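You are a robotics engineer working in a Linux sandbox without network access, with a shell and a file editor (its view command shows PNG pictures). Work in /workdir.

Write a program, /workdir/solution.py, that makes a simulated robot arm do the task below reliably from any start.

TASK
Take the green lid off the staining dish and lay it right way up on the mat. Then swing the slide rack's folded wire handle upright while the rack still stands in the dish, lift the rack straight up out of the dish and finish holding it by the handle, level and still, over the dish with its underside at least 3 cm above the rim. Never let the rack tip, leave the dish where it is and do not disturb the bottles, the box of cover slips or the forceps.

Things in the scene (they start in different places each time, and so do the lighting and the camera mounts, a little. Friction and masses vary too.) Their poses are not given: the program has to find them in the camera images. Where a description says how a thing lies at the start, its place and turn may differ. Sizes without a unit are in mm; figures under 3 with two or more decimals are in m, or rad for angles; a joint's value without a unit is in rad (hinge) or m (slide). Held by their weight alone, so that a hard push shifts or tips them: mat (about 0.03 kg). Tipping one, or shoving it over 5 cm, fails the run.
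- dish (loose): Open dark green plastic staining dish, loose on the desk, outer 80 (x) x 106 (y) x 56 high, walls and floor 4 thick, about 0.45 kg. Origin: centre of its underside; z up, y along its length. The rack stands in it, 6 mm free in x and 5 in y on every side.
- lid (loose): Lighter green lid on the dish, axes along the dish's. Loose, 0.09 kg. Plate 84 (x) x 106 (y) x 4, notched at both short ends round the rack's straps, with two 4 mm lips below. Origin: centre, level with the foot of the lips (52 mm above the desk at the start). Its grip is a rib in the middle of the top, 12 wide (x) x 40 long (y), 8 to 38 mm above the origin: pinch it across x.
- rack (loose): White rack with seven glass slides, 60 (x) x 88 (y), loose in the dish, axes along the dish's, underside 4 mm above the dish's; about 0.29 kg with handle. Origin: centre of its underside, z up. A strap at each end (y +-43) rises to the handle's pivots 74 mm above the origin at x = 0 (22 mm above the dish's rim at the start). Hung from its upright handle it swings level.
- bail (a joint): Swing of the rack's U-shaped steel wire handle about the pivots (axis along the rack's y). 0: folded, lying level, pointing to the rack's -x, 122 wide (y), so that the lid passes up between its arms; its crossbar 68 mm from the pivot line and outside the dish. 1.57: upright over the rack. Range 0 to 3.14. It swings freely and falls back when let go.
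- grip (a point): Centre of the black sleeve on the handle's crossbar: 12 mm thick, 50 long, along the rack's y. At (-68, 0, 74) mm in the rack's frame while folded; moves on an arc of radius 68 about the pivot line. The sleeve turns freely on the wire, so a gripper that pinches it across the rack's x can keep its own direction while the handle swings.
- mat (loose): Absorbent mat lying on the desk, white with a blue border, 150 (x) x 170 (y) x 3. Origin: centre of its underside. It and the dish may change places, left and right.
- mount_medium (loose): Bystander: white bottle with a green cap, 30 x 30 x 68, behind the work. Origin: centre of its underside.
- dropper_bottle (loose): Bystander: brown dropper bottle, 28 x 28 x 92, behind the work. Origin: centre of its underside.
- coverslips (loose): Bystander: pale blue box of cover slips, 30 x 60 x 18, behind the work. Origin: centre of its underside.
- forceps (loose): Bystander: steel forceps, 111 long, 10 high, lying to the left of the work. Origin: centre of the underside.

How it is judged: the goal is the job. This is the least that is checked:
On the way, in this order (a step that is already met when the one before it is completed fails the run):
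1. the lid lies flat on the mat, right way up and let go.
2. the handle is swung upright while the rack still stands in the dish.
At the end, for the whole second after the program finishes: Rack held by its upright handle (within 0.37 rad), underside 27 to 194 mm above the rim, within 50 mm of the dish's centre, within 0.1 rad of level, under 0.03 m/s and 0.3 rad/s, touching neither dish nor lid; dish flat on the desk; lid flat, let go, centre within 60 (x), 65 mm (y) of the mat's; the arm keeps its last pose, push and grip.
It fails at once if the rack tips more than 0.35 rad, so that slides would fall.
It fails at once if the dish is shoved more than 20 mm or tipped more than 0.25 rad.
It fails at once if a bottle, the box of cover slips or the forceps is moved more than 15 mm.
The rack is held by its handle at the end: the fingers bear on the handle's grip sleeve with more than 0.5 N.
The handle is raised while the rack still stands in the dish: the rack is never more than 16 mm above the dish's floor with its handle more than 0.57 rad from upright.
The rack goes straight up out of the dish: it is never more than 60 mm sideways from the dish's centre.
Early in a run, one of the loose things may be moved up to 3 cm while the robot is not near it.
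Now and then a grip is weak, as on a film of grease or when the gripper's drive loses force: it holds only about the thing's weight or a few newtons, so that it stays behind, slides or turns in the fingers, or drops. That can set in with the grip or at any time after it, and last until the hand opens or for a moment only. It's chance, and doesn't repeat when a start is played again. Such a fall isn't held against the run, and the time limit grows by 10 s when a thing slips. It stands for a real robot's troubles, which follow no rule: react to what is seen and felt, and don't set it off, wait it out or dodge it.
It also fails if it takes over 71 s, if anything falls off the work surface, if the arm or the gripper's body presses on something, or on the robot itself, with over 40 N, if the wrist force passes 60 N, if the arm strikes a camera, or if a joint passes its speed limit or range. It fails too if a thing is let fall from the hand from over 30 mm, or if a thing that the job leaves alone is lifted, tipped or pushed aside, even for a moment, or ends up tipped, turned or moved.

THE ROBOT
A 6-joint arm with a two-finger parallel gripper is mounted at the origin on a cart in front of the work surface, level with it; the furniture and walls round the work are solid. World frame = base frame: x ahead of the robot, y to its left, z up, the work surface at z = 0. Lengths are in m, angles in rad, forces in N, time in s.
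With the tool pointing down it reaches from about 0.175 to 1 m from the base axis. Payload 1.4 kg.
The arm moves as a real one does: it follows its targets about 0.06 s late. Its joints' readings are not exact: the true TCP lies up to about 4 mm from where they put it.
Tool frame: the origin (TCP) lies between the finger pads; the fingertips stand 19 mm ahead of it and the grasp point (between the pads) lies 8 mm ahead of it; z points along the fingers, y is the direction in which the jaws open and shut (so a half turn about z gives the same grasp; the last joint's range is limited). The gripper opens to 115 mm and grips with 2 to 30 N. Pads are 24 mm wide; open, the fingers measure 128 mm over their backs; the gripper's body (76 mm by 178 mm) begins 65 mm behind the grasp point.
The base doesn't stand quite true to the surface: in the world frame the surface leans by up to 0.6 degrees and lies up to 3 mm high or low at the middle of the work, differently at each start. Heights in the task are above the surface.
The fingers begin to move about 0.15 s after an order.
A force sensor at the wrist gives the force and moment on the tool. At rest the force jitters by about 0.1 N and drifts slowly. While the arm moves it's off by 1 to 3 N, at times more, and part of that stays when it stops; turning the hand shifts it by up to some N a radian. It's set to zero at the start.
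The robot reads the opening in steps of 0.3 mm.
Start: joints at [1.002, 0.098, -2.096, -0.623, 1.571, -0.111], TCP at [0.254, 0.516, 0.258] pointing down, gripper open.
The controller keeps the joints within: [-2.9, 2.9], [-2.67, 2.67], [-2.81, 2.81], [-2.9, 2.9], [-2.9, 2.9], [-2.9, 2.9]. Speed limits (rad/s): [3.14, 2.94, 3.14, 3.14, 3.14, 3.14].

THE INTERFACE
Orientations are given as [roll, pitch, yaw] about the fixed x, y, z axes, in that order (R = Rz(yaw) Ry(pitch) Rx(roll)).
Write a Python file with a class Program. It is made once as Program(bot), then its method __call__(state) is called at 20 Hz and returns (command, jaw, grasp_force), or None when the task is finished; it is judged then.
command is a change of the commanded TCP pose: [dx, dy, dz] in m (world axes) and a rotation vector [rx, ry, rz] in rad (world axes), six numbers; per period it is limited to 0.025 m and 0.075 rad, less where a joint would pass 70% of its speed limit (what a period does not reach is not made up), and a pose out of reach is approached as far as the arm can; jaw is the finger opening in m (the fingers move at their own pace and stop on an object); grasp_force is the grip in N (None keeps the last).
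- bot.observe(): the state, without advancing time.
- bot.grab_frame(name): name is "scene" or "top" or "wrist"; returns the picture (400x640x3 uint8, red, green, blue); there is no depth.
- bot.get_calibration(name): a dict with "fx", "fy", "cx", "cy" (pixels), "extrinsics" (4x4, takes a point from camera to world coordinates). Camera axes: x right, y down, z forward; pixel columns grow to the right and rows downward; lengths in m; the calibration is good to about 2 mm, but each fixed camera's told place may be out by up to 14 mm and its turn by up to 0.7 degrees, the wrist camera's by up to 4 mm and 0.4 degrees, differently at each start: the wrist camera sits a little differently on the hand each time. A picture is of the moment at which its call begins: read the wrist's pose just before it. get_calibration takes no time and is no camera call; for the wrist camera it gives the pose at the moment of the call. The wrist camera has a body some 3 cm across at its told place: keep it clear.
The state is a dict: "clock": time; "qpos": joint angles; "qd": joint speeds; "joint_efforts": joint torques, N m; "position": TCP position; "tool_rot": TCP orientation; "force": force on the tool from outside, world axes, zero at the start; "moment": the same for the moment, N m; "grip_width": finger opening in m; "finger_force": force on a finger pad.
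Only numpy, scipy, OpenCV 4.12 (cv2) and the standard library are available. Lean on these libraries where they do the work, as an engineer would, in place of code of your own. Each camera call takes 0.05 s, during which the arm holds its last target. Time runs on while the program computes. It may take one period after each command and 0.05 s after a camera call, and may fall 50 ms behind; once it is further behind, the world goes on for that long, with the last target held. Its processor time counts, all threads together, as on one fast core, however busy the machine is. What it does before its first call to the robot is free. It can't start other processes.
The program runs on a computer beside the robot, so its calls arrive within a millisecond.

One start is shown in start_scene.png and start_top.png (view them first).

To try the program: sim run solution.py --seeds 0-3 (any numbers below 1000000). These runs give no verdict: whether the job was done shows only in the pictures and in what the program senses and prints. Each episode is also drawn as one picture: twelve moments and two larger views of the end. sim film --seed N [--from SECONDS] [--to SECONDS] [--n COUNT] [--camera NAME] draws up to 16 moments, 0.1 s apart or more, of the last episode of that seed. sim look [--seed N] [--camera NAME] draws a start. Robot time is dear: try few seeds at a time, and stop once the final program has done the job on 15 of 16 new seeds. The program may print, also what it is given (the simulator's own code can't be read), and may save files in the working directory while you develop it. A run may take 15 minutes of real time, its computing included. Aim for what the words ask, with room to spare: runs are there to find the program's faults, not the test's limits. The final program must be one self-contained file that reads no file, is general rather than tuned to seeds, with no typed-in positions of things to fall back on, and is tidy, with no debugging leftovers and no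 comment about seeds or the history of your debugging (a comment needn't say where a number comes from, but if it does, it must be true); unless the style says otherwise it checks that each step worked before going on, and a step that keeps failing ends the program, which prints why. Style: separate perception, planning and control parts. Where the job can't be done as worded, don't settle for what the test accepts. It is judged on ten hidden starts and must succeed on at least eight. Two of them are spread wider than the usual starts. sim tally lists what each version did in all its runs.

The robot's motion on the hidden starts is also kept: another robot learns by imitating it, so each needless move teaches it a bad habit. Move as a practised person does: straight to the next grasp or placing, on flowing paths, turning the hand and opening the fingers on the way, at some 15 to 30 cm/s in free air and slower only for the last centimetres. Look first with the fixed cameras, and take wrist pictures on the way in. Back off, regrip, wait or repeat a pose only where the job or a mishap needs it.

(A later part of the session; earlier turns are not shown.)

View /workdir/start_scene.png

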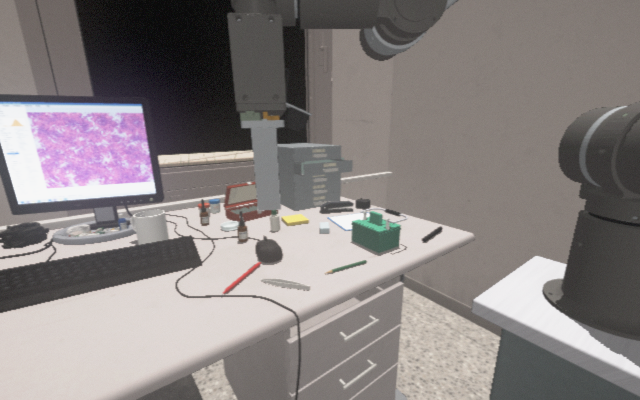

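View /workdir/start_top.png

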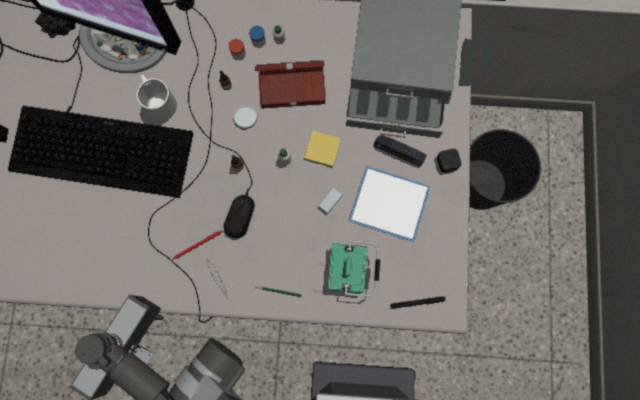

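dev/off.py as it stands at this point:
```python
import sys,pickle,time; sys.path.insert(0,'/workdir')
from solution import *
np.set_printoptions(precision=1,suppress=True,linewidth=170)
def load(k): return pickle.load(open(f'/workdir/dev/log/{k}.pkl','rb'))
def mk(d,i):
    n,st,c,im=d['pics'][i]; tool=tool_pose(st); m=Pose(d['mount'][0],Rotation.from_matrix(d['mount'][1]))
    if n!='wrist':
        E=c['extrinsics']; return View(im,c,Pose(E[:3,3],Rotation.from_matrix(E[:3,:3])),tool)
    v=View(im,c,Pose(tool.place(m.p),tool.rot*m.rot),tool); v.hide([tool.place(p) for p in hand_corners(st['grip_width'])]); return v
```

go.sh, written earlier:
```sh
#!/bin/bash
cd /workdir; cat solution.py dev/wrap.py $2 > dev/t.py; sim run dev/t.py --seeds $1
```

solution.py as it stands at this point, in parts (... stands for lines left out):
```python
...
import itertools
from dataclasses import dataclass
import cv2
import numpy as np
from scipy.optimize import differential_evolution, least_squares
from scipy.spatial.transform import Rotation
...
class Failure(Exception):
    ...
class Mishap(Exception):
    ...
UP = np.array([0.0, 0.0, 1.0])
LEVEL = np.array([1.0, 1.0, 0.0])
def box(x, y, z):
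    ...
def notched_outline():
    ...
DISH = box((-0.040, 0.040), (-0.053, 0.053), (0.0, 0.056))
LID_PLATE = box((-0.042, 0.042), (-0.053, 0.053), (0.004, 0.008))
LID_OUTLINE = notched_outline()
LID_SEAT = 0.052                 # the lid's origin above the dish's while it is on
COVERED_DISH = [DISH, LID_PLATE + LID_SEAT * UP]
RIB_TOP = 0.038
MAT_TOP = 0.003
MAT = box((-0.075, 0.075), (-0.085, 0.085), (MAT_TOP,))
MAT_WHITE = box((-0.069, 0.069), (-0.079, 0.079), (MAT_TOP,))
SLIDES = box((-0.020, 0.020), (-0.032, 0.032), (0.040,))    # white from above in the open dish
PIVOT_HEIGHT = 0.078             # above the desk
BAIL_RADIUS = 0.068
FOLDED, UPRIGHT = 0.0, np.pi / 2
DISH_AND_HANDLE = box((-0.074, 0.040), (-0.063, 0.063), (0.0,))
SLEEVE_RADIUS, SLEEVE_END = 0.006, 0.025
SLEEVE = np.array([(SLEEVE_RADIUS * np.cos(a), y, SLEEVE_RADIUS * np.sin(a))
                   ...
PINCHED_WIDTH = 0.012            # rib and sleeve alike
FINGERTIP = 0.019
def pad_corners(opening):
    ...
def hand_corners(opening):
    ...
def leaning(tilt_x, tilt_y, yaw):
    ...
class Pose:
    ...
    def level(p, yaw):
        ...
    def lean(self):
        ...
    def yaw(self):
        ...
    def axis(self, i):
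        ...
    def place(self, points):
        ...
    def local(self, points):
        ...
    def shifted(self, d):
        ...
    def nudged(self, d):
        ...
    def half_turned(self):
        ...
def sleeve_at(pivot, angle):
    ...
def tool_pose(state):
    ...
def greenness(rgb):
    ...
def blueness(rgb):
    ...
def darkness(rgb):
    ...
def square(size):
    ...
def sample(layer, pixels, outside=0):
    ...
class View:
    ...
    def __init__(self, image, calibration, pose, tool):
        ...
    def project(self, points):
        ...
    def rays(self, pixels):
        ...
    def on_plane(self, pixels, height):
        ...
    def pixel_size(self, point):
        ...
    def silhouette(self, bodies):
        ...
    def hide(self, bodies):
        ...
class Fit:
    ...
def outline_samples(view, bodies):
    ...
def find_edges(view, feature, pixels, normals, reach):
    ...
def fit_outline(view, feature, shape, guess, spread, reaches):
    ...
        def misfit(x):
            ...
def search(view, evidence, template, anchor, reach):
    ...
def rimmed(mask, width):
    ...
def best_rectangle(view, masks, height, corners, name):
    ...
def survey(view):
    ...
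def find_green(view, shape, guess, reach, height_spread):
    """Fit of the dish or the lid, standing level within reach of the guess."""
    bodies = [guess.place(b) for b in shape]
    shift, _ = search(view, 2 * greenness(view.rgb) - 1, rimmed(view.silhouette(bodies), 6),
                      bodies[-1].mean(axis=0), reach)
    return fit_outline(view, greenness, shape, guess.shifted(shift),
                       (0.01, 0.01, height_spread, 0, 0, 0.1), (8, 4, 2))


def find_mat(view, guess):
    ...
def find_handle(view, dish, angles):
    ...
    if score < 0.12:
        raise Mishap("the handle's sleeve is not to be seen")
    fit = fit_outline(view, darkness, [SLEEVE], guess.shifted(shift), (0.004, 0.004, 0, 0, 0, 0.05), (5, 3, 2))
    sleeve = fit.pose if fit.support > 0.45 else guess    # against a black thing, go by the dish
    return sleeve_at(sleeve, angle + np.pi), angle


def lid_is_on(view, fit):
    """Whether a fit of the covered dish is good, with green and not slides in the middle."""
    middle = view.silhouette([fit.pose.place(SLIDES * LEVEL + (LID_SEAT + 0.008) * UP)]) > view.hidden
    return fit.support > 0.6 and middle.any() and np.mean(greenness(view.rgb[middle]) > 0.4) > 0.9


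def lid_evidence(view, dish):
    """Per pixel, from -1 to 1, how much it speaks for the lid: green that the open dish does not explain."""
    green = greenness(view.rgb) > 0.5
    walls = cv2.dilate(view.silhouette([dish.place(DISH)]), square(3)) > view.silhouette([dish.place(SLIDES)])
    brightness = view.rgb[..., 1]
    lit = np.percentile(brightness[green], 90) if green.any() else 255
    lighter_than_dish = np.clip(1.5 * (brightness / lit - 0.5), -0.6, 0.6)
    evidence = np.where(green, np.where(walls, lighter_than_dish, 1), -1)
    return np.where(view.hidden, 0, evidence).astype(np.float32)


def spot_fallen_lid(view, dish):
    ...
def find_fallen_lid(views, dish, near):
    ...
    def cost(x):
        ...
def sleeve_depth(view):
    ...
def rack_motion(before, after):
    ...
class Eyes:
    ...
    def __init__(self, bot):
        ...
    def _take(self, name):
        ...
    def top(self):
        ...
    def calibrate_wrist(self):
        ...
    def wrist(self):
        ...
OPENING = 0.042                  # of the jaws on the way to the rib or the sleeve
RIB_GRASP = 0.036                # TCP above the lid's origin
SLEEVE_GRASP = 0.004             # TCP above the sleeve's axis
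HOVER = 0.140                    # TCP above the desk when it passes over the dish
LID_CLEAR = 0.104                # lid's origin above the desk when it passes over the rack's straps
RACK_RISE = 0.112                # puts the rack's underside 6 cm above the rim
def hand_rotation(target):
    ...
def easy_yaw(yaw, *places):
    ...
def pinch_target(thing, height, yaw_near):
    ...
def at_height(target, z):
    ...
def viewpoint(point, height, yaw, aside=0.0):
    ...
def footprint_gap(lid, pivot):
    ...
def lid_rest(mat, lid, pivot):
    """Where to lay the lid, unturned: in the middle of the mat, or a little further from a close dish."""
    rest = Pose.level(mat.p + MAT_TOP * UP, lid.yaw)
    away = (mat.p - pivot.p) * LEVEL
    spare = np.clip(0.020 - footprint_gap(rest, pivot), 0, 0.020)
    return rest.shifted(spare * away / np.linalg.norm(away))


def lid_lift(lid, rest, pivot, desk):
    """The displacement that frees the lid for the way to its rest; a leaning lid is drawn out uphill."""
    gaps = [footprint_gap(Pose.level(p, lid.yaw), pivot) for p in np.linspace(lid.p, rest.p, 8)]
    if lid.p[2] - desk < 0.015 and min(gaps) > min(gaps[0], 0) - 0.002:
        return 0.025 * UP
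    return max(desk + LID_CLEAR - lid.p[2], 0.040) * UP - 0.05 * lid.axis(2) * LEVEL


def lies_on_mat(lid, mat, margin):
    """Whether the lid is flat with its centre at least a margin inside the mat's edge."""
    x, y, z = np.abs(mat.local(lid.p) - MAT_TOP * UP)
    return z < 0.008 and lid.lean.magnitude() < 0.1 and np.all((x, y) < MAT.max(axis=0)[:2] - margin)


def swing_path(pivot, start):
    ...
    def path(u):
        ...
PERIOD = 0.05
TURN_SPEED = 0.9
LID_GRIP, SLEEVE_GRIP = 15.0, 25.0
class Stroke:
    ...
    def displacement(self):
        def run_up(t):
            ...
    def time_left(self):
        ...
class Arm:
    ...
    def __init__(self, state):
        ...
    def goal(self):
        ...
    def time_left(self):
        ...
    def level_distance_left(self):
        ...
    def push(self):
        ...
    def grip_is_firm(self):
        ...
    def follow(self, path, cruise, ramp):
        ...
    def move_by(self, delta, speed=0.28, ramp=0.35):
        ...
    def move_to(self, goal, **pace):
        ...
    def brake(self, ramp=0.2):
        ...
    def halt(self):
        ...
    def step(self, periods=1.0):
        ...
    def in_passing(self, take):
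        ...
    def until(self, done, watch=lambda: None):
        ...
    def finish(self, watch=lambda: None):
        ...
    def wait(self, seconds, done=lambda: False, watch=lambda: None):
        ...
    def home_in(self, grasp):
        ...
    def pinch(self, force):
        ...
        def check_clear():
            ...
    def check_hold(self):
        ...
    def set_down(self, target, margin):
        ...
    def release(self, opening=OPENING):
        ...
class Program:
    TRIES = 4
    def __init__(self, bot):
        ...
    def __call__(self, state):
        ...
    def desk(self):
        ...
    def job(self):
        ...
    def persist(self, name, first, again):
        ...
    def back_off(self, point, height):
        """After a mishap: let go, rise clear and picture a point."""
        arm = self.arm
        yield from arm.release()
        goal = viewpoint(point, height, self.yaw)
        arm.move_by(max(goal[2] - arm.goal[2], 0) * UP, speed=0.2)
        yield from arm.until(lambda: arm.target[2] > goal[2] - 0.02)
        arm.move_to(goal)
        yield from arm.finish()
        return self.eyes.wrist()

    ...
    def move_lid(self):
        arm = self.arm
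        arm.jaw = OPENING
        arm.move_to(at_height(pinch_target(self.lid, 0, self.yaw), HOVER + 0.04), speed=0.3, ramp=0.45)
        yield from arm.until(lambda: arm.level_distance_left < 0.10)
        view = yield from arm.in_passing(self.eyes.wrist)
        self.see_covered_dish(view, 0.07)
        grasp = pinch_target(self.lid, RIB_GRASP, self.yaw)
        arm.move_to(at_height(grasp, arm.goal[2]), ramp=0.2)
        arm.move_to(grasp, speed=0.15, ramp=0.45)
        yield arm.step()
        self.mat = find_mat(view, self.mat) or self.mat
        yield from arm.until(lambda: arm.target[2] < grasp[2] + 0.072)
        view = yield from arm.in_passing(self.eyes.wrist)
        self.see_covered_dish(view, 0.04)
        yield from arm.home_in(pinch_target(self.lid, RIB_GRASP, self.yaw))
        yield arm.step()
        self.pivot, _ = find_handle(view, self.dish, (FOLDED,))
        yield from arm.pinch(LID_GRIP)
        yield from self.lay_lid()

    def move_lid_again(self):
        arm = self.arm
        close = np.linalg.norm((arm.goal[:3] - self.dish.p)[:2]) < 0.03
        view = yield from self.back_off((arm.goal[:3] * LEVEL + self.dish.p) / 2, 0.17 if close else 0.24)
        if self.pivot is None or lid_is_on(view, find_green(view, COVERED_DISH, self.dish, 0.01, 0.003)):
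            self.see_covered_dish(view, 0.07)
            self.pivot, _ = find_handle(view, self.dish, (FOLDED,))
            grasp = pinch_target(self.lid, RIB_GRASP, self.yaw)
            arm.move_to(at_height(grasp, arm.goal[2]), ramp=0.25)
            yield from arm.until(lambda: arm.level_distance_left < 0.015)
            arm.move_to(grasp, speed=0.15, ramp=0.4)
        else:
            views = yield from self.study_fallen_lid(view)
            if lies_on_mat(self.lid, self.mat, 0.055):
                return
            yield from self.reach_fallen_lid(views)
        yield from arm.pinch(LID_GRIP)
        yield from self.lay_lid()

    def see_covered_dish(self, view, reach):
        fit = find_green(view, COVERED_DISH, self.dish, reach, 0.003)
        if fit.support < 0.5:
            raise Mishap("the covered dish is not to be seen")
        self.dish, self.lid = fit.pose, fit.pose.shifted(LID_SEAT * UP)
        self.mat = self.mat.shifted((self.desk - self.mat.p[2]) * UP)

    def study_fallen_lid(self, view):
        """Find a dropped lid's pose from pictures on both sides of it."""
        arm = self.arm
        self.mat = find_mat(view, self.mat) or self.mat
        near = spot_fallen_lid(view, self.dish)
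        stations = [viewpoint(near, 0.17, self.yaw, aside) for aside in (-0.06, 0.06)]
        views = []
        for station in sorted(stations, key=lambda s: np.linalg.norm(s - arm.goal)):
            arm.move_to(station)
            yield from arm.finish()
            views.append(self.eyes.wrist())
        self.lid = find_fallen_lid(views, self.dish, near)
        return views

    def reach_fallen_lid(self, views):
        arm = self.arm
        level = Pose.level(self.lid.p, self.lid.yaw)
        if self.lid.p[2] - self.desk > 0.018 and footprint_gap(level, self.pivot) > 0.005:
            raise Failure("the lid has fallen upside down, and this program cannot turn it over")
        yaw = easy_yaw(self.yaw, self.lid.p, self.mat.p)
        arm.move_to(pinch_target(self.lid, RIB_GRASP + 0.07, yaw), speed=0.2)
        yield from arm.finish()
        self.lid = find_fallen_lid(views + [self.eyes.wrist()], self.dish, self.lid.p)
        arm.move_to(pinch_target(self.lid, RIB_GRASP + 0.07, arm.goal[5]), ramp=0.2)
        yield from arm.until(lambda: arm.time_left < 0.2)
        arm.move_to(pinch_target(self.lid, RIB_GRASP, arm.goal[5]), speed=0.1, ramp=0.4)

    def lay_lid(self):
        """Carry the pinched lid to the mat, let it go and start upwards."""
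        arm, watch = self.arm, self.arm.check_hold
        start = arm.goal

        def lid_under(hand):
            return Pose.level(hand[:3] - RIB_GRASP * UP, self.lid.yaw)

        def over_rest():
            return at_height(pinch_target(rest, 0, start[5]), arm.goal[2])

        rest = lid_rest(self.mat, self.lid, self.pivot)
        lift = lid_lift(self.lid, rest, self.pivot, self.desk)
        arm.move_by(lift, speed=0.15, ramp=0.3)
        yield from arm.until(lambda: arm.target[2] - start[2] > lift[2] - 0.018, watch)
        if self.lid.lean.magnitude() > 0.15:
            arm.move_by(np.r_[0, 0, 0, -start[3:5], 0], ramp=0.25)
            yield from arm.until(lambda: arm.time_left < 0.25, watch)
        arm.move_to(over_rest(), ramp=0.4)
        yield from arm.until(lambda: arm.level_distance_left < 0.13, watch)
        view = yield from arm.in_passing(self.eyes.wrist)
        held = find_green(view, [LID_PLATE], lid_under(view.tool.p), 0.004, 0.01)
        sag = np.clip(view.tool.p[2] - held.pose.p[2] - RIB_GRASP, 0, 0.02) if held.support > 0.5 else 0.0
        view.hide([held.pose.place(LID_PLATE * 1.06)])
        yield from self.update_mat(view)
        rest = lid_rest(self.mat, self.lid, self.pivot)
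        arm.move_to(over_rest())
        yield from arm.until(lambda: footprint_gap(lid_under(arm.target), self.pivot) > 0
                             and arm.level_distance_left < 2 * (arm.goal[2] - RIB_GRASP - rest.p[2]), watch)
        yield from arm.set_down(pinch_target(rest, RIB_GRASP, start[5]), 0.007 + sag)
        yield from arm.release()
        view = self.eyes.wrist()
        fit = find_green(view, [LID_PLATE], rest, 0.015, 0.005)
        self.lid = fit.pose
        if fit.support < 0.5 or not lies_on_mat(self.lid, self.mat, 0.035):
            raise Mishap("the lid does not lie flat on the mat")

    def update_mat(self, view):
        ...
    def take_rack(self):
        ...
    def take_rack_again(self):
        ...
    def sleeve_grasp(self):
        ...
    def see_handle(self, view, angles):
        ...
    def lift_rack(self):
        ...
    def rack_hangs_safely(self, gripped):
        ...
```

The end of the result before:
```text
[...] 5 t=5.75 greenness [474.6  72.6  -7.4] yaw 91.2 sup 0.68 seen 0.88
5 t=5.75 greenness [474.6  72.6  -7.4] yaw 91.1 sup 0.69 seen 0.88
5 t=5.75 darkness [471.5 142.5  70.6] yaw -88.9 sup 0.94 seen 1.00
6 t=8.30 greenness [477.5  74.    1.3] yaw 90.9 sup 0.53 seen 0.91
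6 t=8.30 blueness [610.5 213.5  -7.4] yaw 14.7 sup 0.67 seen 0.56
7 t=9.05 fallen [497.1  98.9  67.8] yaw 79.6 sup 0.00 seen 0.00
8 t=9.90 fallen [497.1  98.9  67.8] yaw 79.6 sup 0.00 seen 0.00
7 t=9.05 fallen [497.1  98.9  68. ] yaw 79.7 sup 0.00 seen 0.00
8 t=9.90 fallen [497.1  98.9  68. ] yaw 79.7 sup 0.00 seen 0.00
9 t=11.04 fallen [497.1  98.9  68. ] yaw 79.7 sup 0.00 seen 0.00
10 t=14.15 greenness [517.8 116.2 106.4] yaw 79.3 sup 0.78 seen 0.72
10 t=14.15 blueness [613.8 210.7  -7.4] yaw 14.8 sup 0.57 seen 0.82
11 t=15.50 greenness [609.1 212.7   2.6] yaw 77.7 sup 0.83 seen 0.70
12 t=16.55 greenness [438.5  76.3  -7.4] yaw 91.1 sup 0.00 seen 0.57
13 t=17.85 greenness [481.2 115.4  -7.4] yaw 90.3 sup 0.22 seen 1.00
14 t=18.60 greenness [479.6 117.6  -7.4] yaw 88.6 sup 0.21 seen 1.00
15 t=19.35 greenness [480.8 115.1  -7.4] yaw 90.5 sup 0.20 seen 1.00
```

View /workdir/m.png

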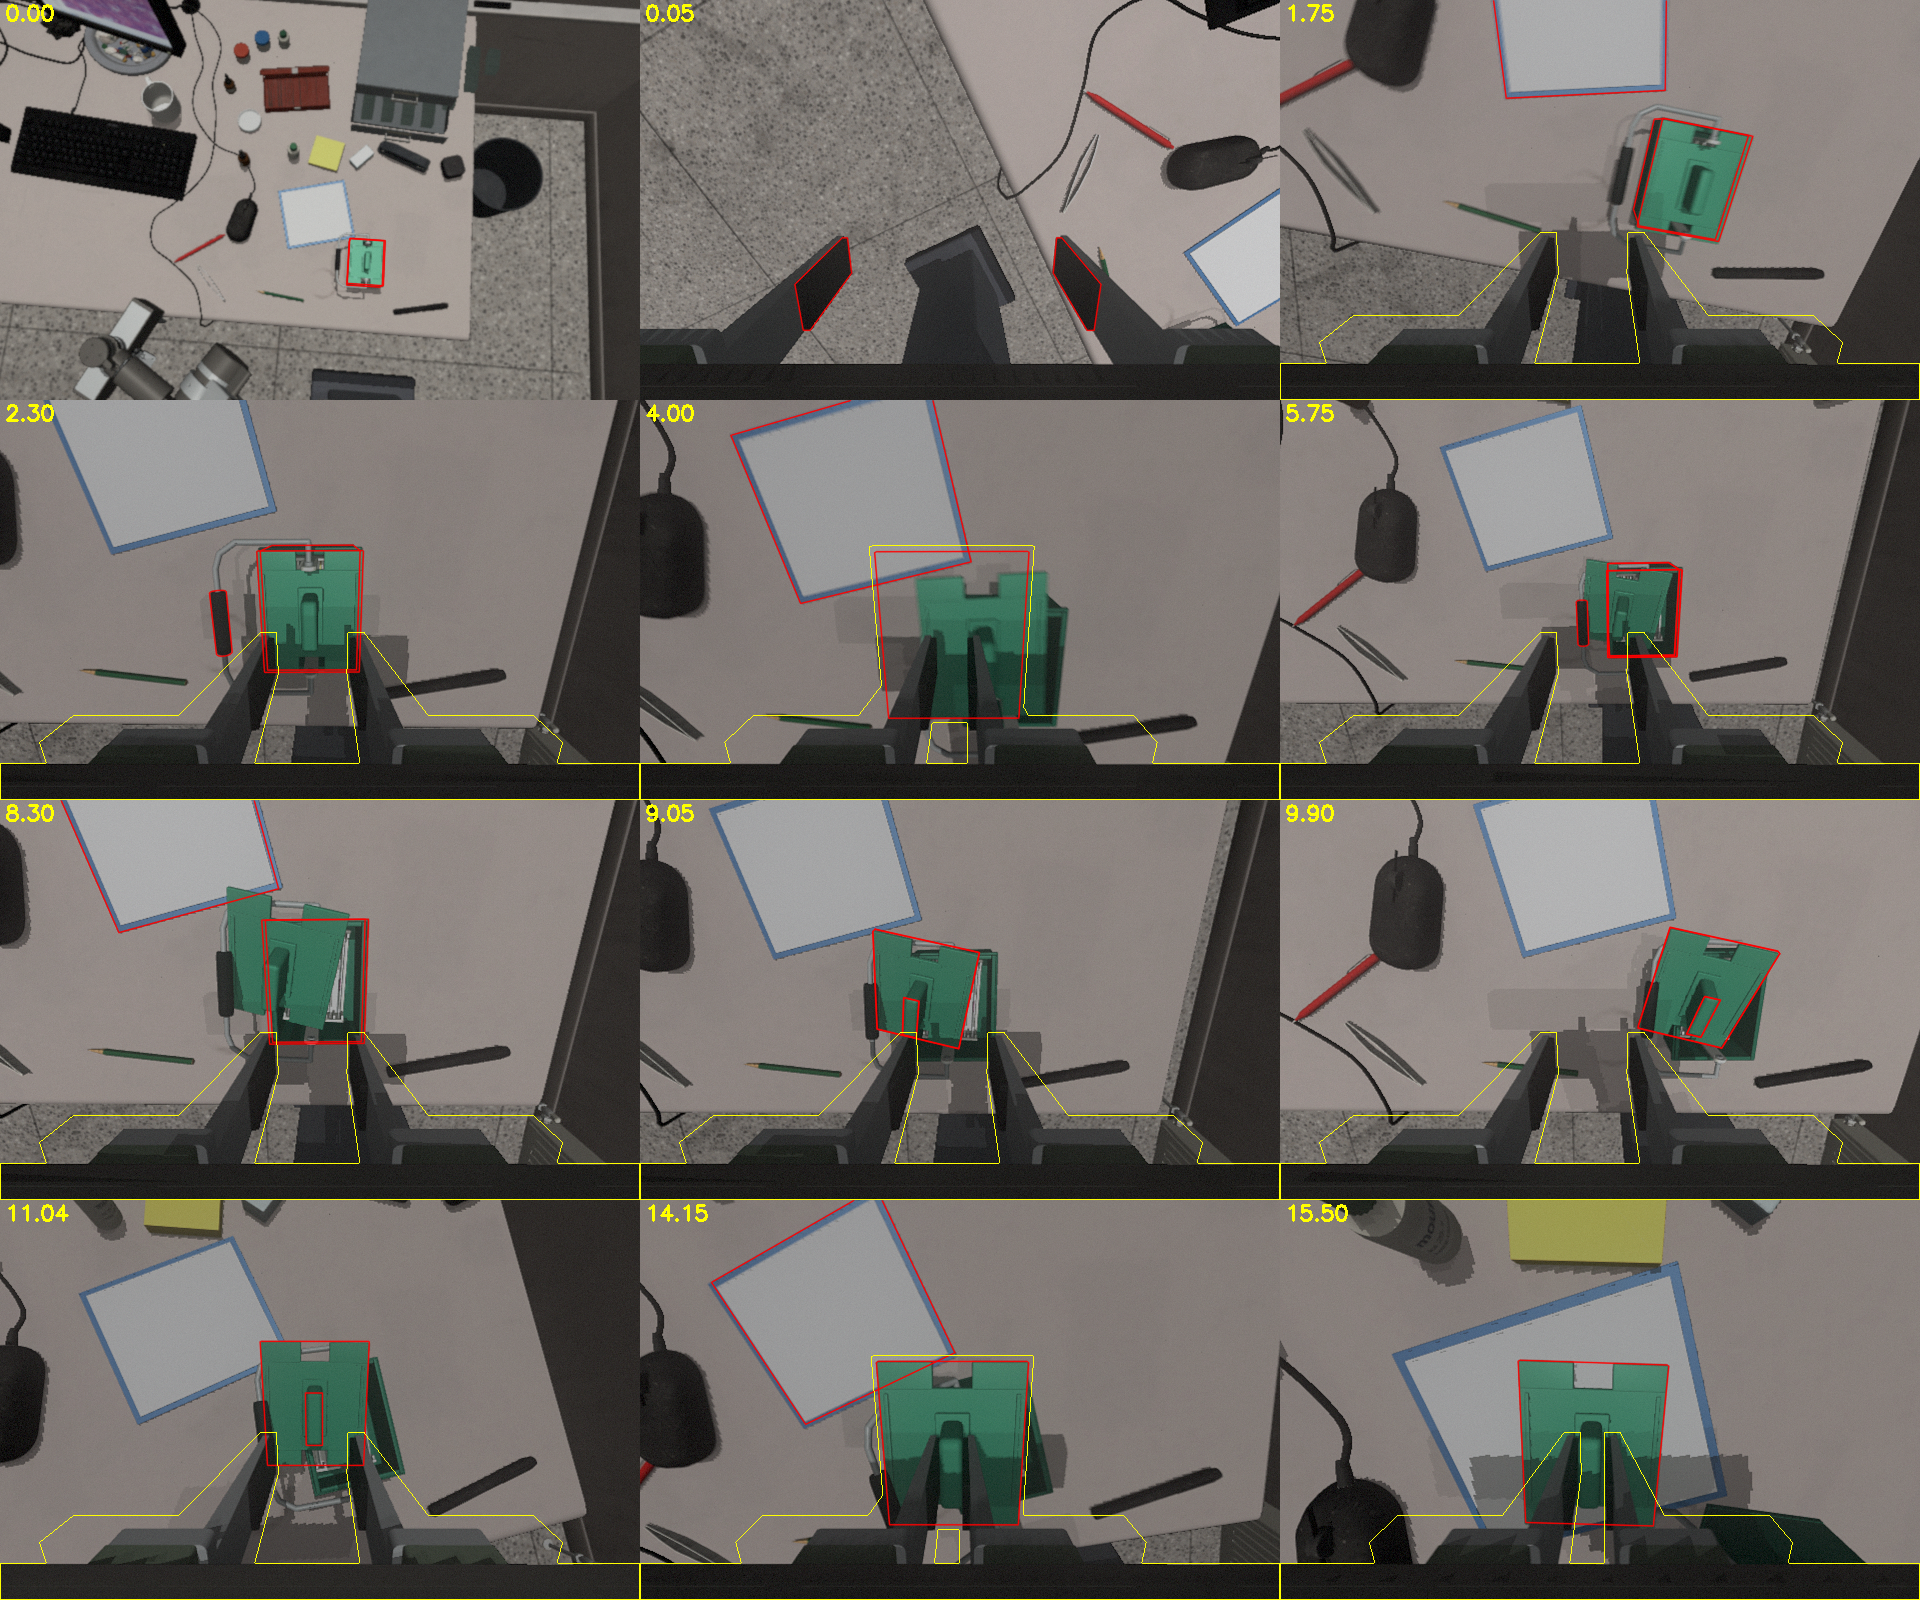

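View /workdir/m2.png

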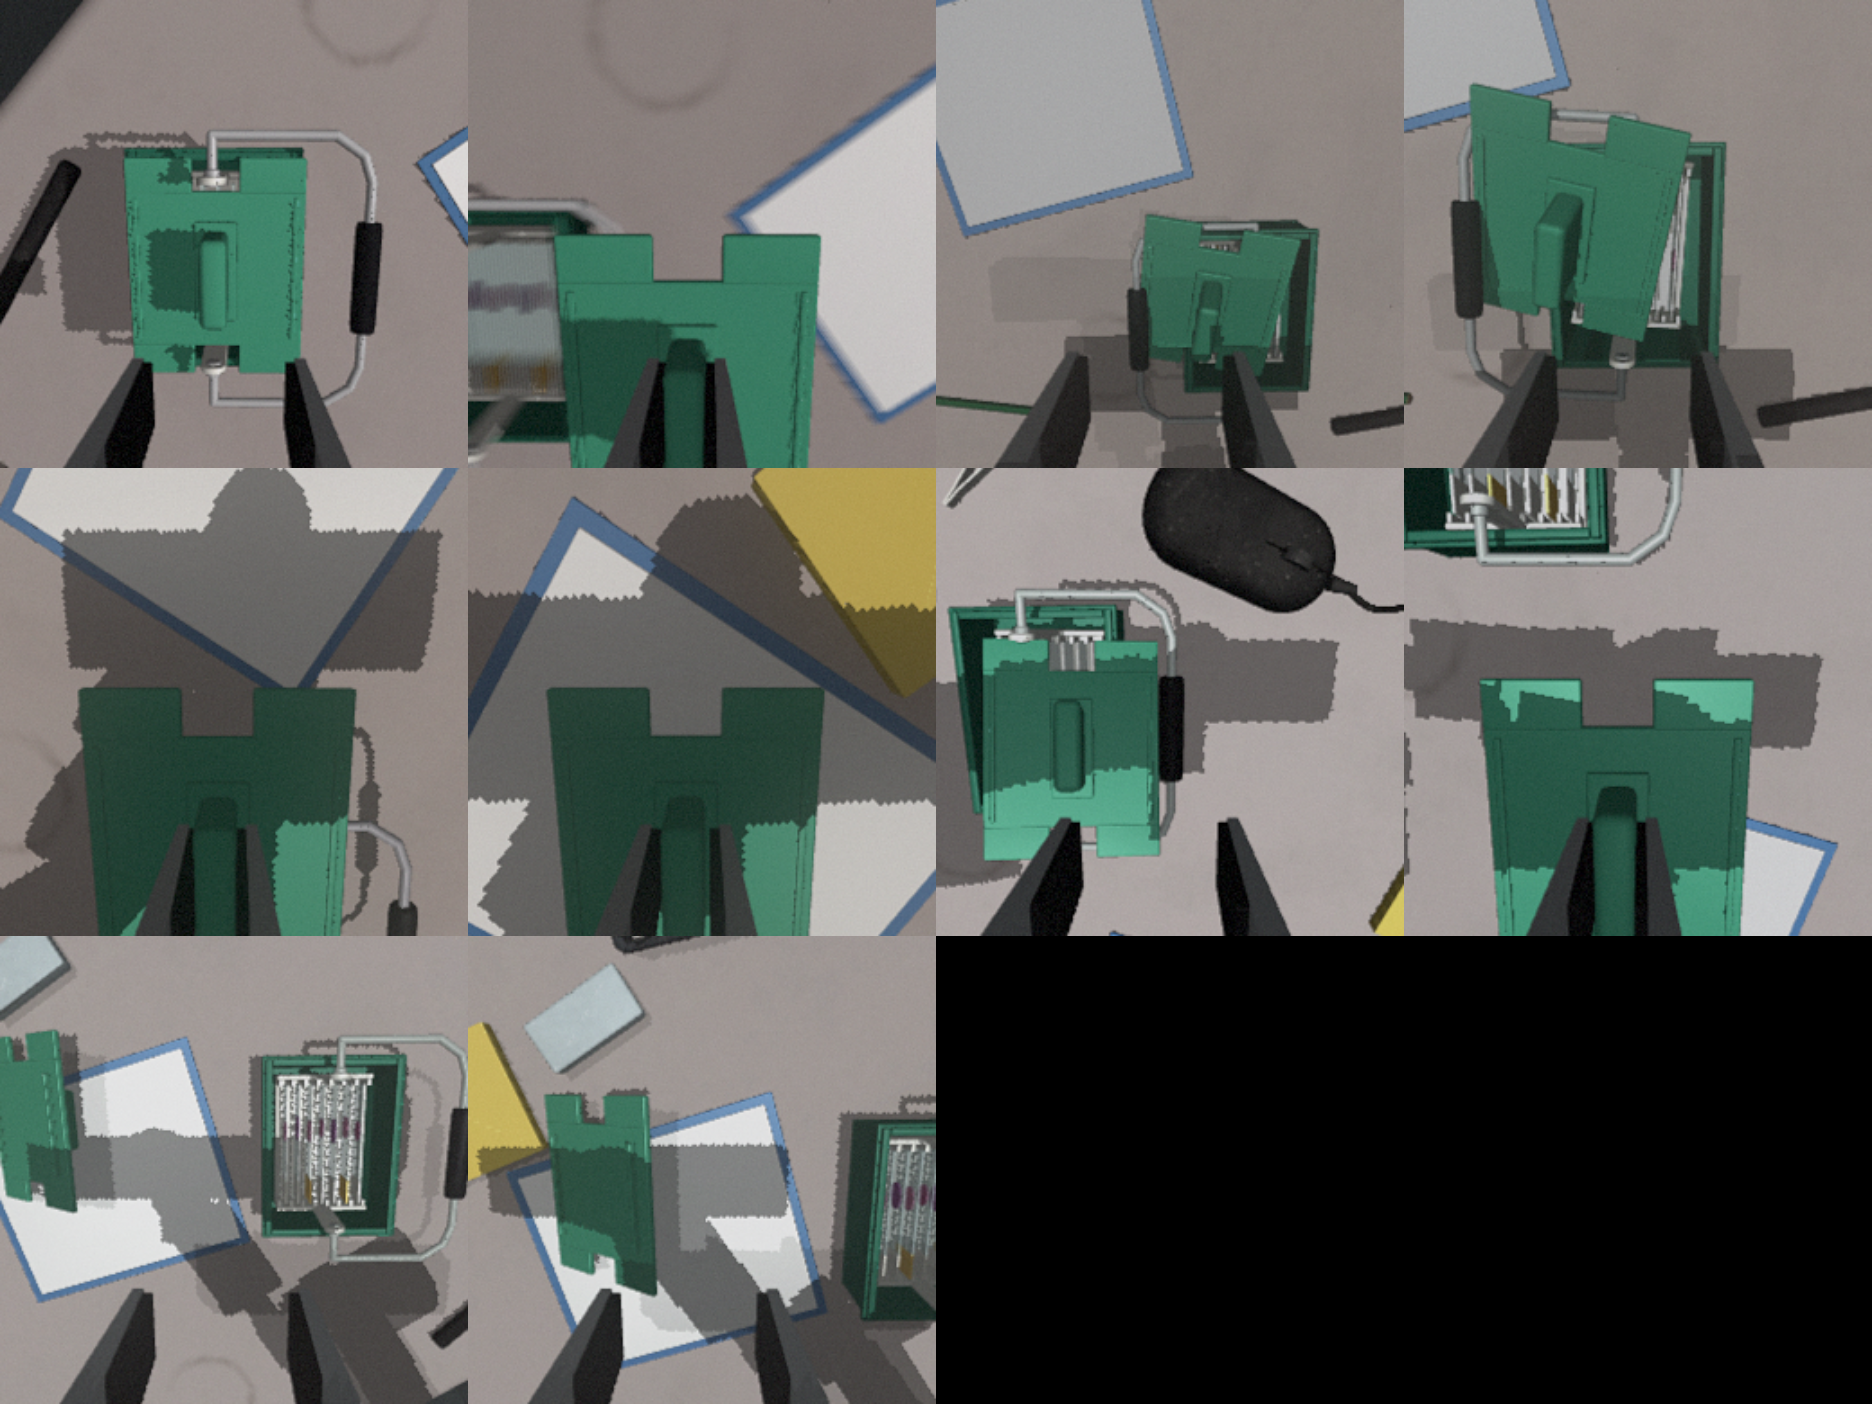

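```bash
cd /workdir/dev; cat > t_dish.py <<'E'
from off import *
import solution
rng=np.random.default_rng(0)
def variant(width,gain):
    def fg(view, shape, guess, reach, hs):
        bodies = [guess.place(b) for b in shape]
        shift, _ = search(view, np.minimum(gain * greenness(view.rgb),2) - 1, rimmed(view.silhouette(bodies), width), bodies[-1].mean(axis=0), reach)
        return fit_outline(view, greenness, shape, guess.shifted(shift),(0.01, 0.01, hs, 0, 0, 0.1), R)
    return fg
cases=[]
for k in range(25):
    d=load(k)
    f=[f for f in d['fits'] if f[0]==3 and f[1]=='greenness'][0]; dish=Pose.level(f[3],f[4])
    for i,(n,st,c,im) in enumerate(d['pics']):
        nm=[t[3] for t in d['tr'] if t[0]['clock']<=st['clock']+1e-6]
        if nm and n=='wrist' and any(x.startswith('take_rack') for x in nm[-1]) and st['grip_width']>.035 and st['position'][2]>.1: cases.append((k,mk(d,i),dish))
print(len(cases))
for width,gain,R in ((6,2,(8,4,2)),(6,4,(8,4,2)),(3,4,(8,4,2)),(3,4,(4,3,2)),(2,4,(4,3,2)),(4,4,(4,3,2))):
    E=[];S=[]
    for k,v,dish in cases:
        for j in range(4):
            o=np.r_[rng.uniform(-.022,.022,2),0]*(j>0); f=variant(width,gain)(v,[DISH],dish.shifted(o),.04,0); E.append(np.linalg.norm(f.pose.p-dish.p)*1000); S.append(f.support)
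    print(width,gain,R,np.array(E).reshape(-1,4).max(1),round(min(S),2))
E
python3 t_dish.py
python3 - <<'E'
from off import *
for k,i in ((21,4),(21,5),(22,5),(22,6),(24,4),(1,3),(2,3),(5,3),(7,3),(1,2),(20,4)):
    d=load(k); f=[f for f in d['fits'] if f[0]==3 and f[1]=='greenness'][0]; dish=Pose.level(f[3],f[4]); v=mk(d,i)
    p=find_fallen_lid([v],dish,spot_fallen_lid(v,dish)); print(k,i,d['pics'][i][1]['position'][2].round(3),(dish.local(p.p)-LID_SEAT*UP)*1000,np.degrees(p.lean.magnitude()).round(1),np.degrees((p.yaw-dish.yaw+1.57)%np.pi-1.57).round(1))
E
```

```text
19
6 2 (8, 4, 2) [ 1.2  2.5  6.3  0.9  1.5  0.6  2.6  7.2  3.4  2.7  1.3  0.3  0.9  2.1  4.6 47.9 45.9 49.9  0.3] 0.0
6 4 (8, 4, 2) [ 1.2  0.6  6.3  0.9  1.5  0.6  2.6  7.2  3.4  2.7  1.3  0.3  0.9  2.1  4.6 48.  49.  44.9  0.3] 0.0
3 4 (8, 4, 2) [ 1.2  0.6  6.3  0.9  1.5  0.6  2.6  7.2  3.4  2.7  1.3  0.3  0.9  2.1  4.6 42.7 52.5 45.3  0.3] 0.0
3 4 (4, 3, 2) [ 1.2  2.4  6.3  0.9  1.5  0.6  2.6  7.2  3.4  2.7  1.3  0.3  0.9  2.1  4.6 42.1 48.8 48.4  0.3] 0.0
2 4 (4, 3, 2) [ 1.2  2.4  6.3  0.9  1.5  0.6  2.6  7.2  3.4  2.7  1.3  0.3  0.9  2.1  4.6 29.8 47.9 48.2  8. ] 0.0
4 4 (4, 3, 2) [ 1.2  2.4  6.3  0.9  1.5  0.6  2.6  7.2  3.4  2.7  1.3  0.3  0.9  2.1  4.6 48.4 48.  48.2  8. ] 0.08
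21 4 0.238 [ 9.   0.7 38.9] 41.0 0.8
21 5 0.169 [ 1.  3. 19.] 18.7 0.5
22 5 0.241 [ 22.6 -19.2  15.8] 25.0 -3.6
22 6 0.167 [ 26.2 -21.9  17.4] 24.5 -12.4
24 4 0.24 [ 0.7  1.2 -1.4] 2.5 -1.6
1 3 0.164 [ 0.4 -1.7  4.5] 10.5 -0.3
2 3 0.156 [ 1.3 -6.6 -3.7] 12.9 -2.3
5 3 0.163 [ 0.2 -2.1  2. ] 6.0 -0.2
7 3 0.157 [-0.  -2.6  4.6] 6.5 0.5
1 2 0.192 [ 0.4 -1.6  2.4] 1.6 0.6
20 4 0.24 [ 19.4 -13.9  25.5] 17.4 -1.9
```

```bash
cd /workdir/dev; python3 - <<'E'
from off import *
out=[]
for k,i in ((22,12),(22,13),(21,8),(8,6)):
    d=load(k); v=mk(d,i); f=[f for f in d['fits'] if f[0]==3 and f[1]=='greenness'][0]; dish=Pose.level(f[3],f[4])
    im=(255*(v.rgb/255)**.6).astype(np.uint8); cv2.polylines(im,[cv2.convexHull(v.project(dish.place(DISH)).round().astype(np.int32))],True,(255,0,0))
    g=cv2.cvtColor((greenness(v.rgb)*255).astype(np.uint8),cv2.COLOR_GRAY2RGB)
    out.append(cv2.resize(np.vstack([im[90:310,180:460],g[90:310,180:460]]),None,fx=1.7,fy=1.7))
cv2.imwrite('../m.png',np.hstack(out)[...,::-1])
E
```

View /workdir/m.png

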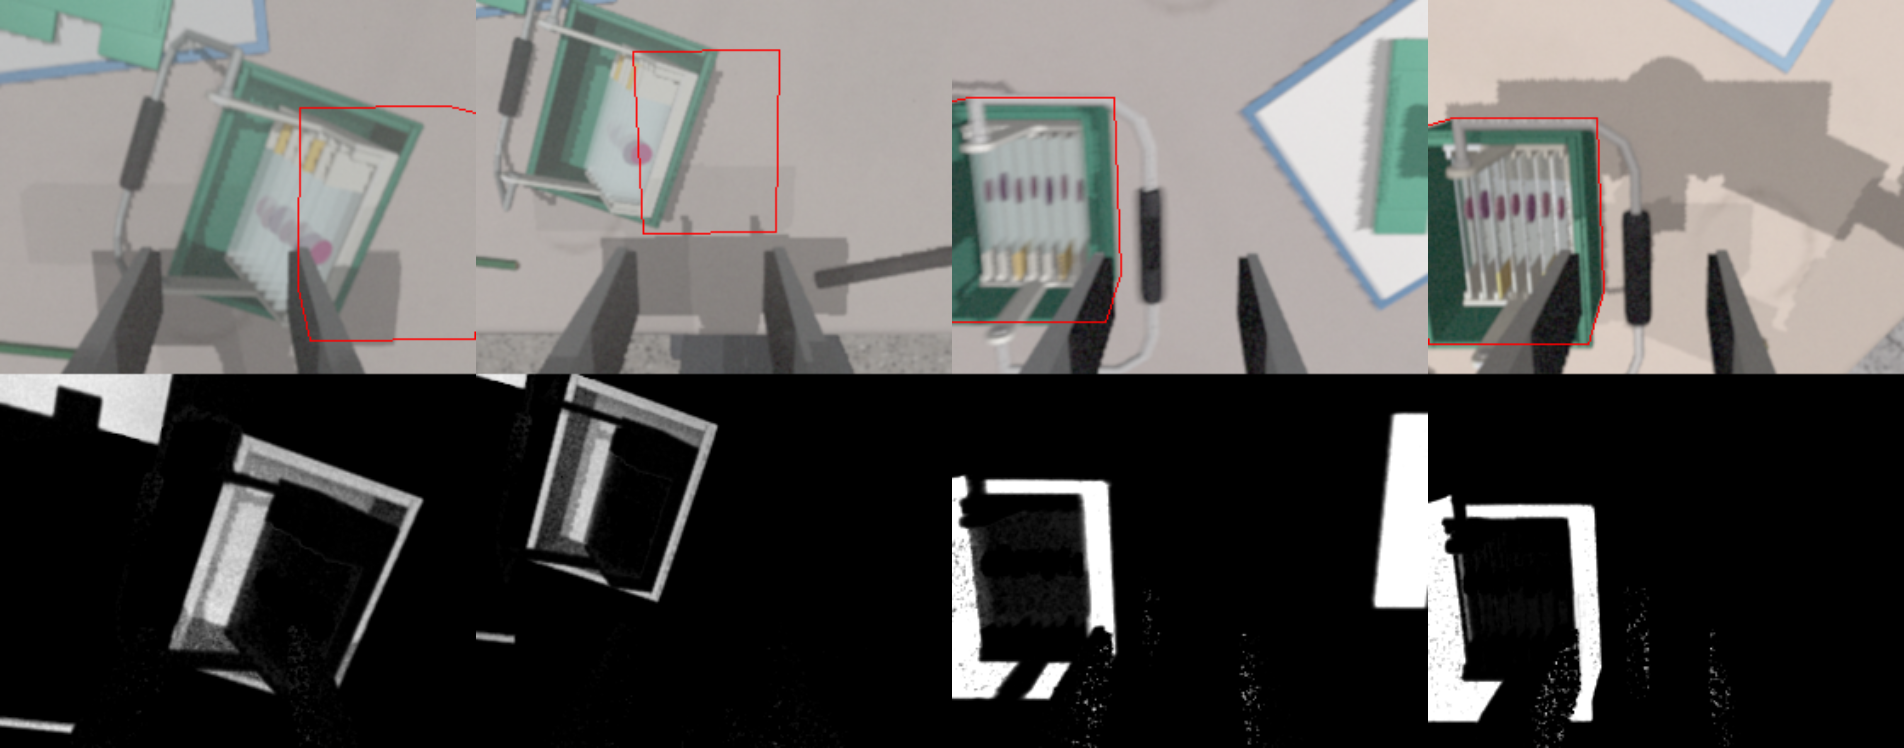

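```bash
cd /workdir; python3 - <<'E'
s=open('solution.py').read()
def rep(a,b):
    global s
    assert s.count(a)==1,a
    s=s.replace(a,b)
a=s.index("def lid_is_on"); b=s.index("def lid_evidence"); s=s[:a]+s[b:]
rep("green = greenness(view.rgb) > 0.5\n    walls","green = greenness(view.rgb) > 0.4\n    walls")
rep("2 * greenness(view.rgb) - 1, rimmed","np.minimum(3 * greenness(view.rgb) - 1, 1), rimmed")
a=s.index("def lid_lift"); b=s.index("def lies_on_mat")
s=s[:a]+'''def lid_rise(lid, rest, pivot, desk):
    """How far to lift the lid: over the straps, unless it lies on the desk with a free way to its rest."""
    gaps = [footprint_gap(Pose.level(p, lid.yaw), pivot) for p in np.linspace(lid.p, rest.p, 8)]
    if lid.p[2] - desk < 0.015 and min(gaps) > min(gaps[0], 0) - 0.002:
        return 0.025
    return max(desk + LID_CLEAR - lid.p[2], 0.040)


def unhooking(lid, pivot):
    """The slide that draws a lid lying askew on the dish out from under the handle's wire, if any."""
    x, y, z = pivot.local(lid.place(LID_OUTLINE)).T
    low = (z < 0) & (x < 0.005)
    centre = pivot.local(lid.p)
    if not low.any() or centre[0] < -BAIL_RADIUS or abs(centre[1]) > 0.06 or centre[2] < -0.04:
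        return np.zeros(3)
    inwards = (max(-0.054 - x[low].min(), 0), max(-0.055 - y[low].min(), 0) - max(y[low].max() - 0.055, 0), 0)
    slide, normal = pivot.rot.apply(inwards), lid.axis(2)
    return slide + max(-slide @ normal / normal[2], 0) * UP


def is_seated(lid, dish):
    return np.abs(dish.local(lid.p) - LID_SEAT * UP).max() < 0.008 and lid.lean.magnitude() < 0.25


'''+s[b:]
a=s.index("    def move_lid_again"); b=s.index("    def study_fallen_lid")
s=s[:a]+'''    def move_lid_again(self):
        arm = self.arm
        over_dish = np.linalg.norm((arm.goal[:3] - self.dish.p)[:2]) < 0.03
        view = yield from self.back_off((arm.goal[:3] * LEVEL + self.dish.p) / 2, 0.18 if over_dish else 0.24)
        if self.pivot is not None:    # the lid has been touched, so it may lie anywhere
            self.lid = find_fallen_lid([view], self.dish, spot_fallen_lid(view, self.dish))
        if not is_seated(self.lid, self.dish):
            self.mat = find_mat(view, self.mat) or self.mat
            views = yield from self.study_fallen_lid()
        if lies_on_mat(self.lid, self.mat, 0.055):
            return
        if is_seated(self.lid, self.dish):
            yield from self.reach_seated_lid(view)
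        else:
            yield from self.reach_fallen_lid(views)
        yield from arm.pinch(LID_GRIP)
        yield from self.lay_lid()

    def see_covered_dish(self, view, reach, height_spread):
        fit = find_green(view, COVERED_DISH, self.dish, reach, height_spread)
        if fit.support < 0.4:
            raise Mishap("the covered dish is not to be seen")
        self.dish, self.lid = fit.pose, fit.pose.shifted(LID_SEAT * UP)
        self.mat = self.mat.shifted((self.desk - self.mat.p[2]) * UP)

    def reach_seated_lid(self, view):
        arm = self.arm
        self.see_covered_dish(view, 0.05, 0.003 if self.pivot is None else 0)
        self.pivot, _ = find_handle(view, self.dish, (FOLDED,))
        grasp = pinch_target(self.lid, RIB_GRASP, self.yaw)
        arm.move_to(at_height(grasp, grasp[2] + 0.05), ramp=0.3)
        yield from arm.until(lambda: arm.time_left < 0.3)
        arm.move_to(grasp, speed=0.08, ramp=0.3)

'''+s[b:]
rep('''    def study_fallen_lid(self, view):''','''    def study_fallen_lid(self):''')
rep('''        arm = self.arm
        self.mat = find_mat(view, self.mat) or self.mat
        near = spot_fallen_lid(view, self.dish)
''','''        arm, near = self.arm, self.lid.p
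''')
rep("self.see_covered_dish(view, 0.07)","self.see_covered_dish(view, 0.07, 0)")
rep("self.see_covered_dish(view, 0.04)","self.see_covered_dish(view, 0.04, 0.003)")
rep("speed=0.1, ramp=0.4)","speed=0.08, ramp=0.4)")
rep('''        lift = lid_lift(self.lid, rest, self.pivot, self.desk)
        arm.move_by(lift, speed=0.15, ramp=0.3)
        yield from arm.until(lambda: arm.target[2] - start[2] > lift[2] - 0.018, watch)
        if self.lid.lean.magnitude() > 0.15:
            arm.move_by(np.r_[0, 0, 0, -start[3:5], 0], ramp=0.25)
            yield from arm.until(lambda: arm.time_left < 0.25, watch)
''','''        slide = unhooking(self.lid, self.pivot)
        if slide.any():
            arm.move_by(slide + 0.003 * UP, speed=0.06, ramp=0.25)
            yield from arm.until(lambda: arm.time_left < 0.2, watch)
        arm.move_by(lid_rise(self.lid, rest, self.pivot, self.desk) * UP, speed=0.15, ramp=0.3)
        yield from arm.until(lambda: arm.target[2] > arm.goal[2] - 0.018, watch)
        if self.lid.lean.magnitude() > 0.1:
            arm.move_by(np.r_[0, 0, 0, -start[3:5], 0], ramp=0.25)
            yield from arm.until(lambda: arm.time_left < 0.2, watch)
''')
open('solution.py','w').write(s)
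E
dev/go.sh 9-12 dev/inj_lid.py | grep -v drawn
cat > dev/inj_rack.py <<'E'
_S={}
def _inject(s,st,r,names):
    if r is None: return r
    if 'm' not in _S and 'take_rack' in names: _S['m']=_MODE(s); print('mode',_S['m'])
    if 'take_rack' in names and r[1]==0 and st['finger_force']>10 and 'z' not in _S: _S['z']=st['position'][2]
    if 'z' not in _S: return r
    kind,h=_S['m']
    if 't' not in _S and st['position'][2]>_S['z']+h: _S['t']=st['clock']
    if 't' in _S:
        if kind=='open' and st['clock']<_S['t']+.12: return r[0],0.018,r[2]
        if kind=='weak' and 'over' not in _S:
            if r[1]>0: _S['over']=1
            else: return r[0],r[1],2.0
    return r
import os as _os
def _MODE(s):
    modes=[('open',.03),('open',.072),('open',.15),('weak',.03),('weak',.10),('open',.10)]
    for i,m in enumerate(modes):
        try: _os.close(_os.open(f'/workdir/dev/lock{i}',_os.O_CREAT|_os.O_EXCL)); return m
        except Exception: pass
    return modes[0]
E
rm -f dev/lock*; dev/go.sh 15-20 dev/inj_rack.py | grep -v drawn
```

```text
seed 9: ran (16.24 s, 0.19 s of it while the program computed)
  peaks (forces smoothed over 0.04 s; joint_speed as a share of its limit): {'wrist_N': 9.03, 'joint_speed': 0.28}
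  printed:
    drop at 0.0005
    At 3.9 s, while laying the lid on the mat: it slipped out of the fingers.
      fallen [477.5579  71.7799  52.2236] [-3.1198  2.7909] 89.93633006514423
    Done: the lid lies on the mat and the rack hangs by its handle over the dish.
    log 27 d0.5 d0.7 d0.7 m0.07 d0.7 m0.45
seed 10: ran (16.45 s, 0.2 s of it while the program computed)
  peaks (forces smoothed over 0.04 s; joint_speed as a share of its limit): {'wrist_N': 7.24, 'joint_speed': 0.25}
  printed:
    drop at 0.0005
    At 4.0 s, while laying the lid on the mat: it slipped out of the fingers.
      fallen [503.5174 117.3643  51.4216] [3.7248 9.7844] 99.01655668191924
    Done: the lid lies on the mat and the rack hangs by its handle over the dish.
    log 25 d1.4 d1.9 d1.8 m0.26 d1.9 m0.22
seed 11: ran (18.27 s, 0.42 s of it while the program computed)
  peaks (forces smoothed over 0.04 s; joint_speed as a share of its limit): {'wrist_N': 5.2, 'joint_speed': 0.58}
  printed:
    drop at 0.0002
    At 4.0 s, while laying the lid on the mat: it slipped out of the fingers.
      fallen [456.0985  17.8169  59.0579] [-7.2769 -8.7593] 47.69137633322579
      fallen [456.0527  15.6347  53.4401] [-3.5102  0.5724] 44.98311736977899
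    Done: the lid lies on the mat and the rack hangs by its handle over the dish.
    log 28 d6.6 d6.7 d6.7 m0.12 d6.6 m0.25
seed 12: ran (16.33 s, 0.23 s of it while the program computed)
  peaks (forces smoothed over 0.04 s; joint_speed as a share of its limit): {'wrist_N': 9.73, 'joint_speed': 0.48}
  printed:
    drop at 0.001
    At 3.4 s, while laying the lid on the mat: it slipped out of the fingers.
      fallen [472.4524 272.0652  56.0248] [-3.4228 -5.9534] 13.32135754601186
    Done: the lid lies on the mat and the rack hangs by its handle over the dish.
    log 26 d2.0 d2.0 d2.1 m0.07 d2.0 m0.04
4 run
seed 15: ran (14.25 s)
  peaks (forces smoothed over 0.04 s; joint_speed as a share of its limit): {'wrist_N': 5.12, 'joint_speed': 0.25}
  printed:
    mode ('weak', 0.03)
    At 9.1 s the hold on the handle is weak: gripping it afresh.
    Done: the lid lies on the mat and the rack hangs by its handle over the dish.
    log 32 d-4.1 d-4.1 d-3.7 d-3.7 d-3.7 m0.46 d-3.7 m0.02
seed 16: ran (15.1 s)
  peaks (forces smoothed over 0.04 s; joint_speed as a share of its limit): {'wrist_N': 8.96, 'joint_speed': 0.25}
  printed:
    mode ('open', 0.072)
    At 9.9 s the hold on the handle is weak: gripping it afresh.
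    At 10.2 s, while lifting the rack: it slipped out of the fingers.
    Done: the lid lies on the mat and the rack hangs by its handle over the dish.
    log 30 d0.5 d11.6 d-0.6 d-0.5 d-0.5 m0.07 d-0.4 m0.16
seed 17: ran (12.4 s)
  peaks (forces smoothed over 0.04 s; joint_speed as a share of its limit): {'wrist_N': 12.8, 'joint_speed': 0.27}
  printed:
    mode ('open', 0.03)
    Done: the lid lies on the mat and the rack hangs by its handle over the dish.
    log 29 d3.8 d4.3 d4.2 m0.20 d4.2 m0.10
seed 18: ran (15.5 s)
  peaks (forces smoothed over 0.04 s; joint_speed as a share of its limit): {'wrist_N': 10.12, 'joint_speed': 0.37}
  printed:
    mode ('open', 0.15)
    At 10.3 s the hold on the handle is weak: gripping it afresh.
    At 10.6 s, while lifting the rack: it slipped out of the fingers.
    Done: the lid lies on the mat and the rack hangs by its handle over the dish.
    log 31 d1.4 d-6.3 d1.4 d1.4 d1.4 m0.13 d1.5 m0.48
seed 19: ran (15.25 s)
  peaks (forces smoothed over 0.04 s; joint_speed as a share of its limit): {'wrist_N': 5.39, 'joint_speed': 0.22}
  printed:
    mode ('weak', 0.1)
    At 10.2 s the hold on the handle is weak: gripping it afresh.
    Done: the lid lies on the mat and the rack hangs by its handle over the dish.
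    log 33 d3.3 d3.5 d0.6 d0.6 d0.7 m0.26 d0.6 m0.40
seed 20: ran (15.95 s)
  peaks (forces smoothed over 0.04 s; joint_speed as a share of its limit): {'wrist_N': 6.8, 'joint_speed': 0.23}
  printed:
    mode ('open', 0.1)
    At 10.8 s the hold on the handle is weak: gripping it afresh.
    At 11.0 s, while lifting the rack: it slipped out of the fingers.
    Done: the lid lies on the mat and the rack hangs by its handle over the dish.
    log 34 d4.9 d7.6 d0.3 d0.6 d0.9 m0.21 d0.7 m0.33
6 run
```

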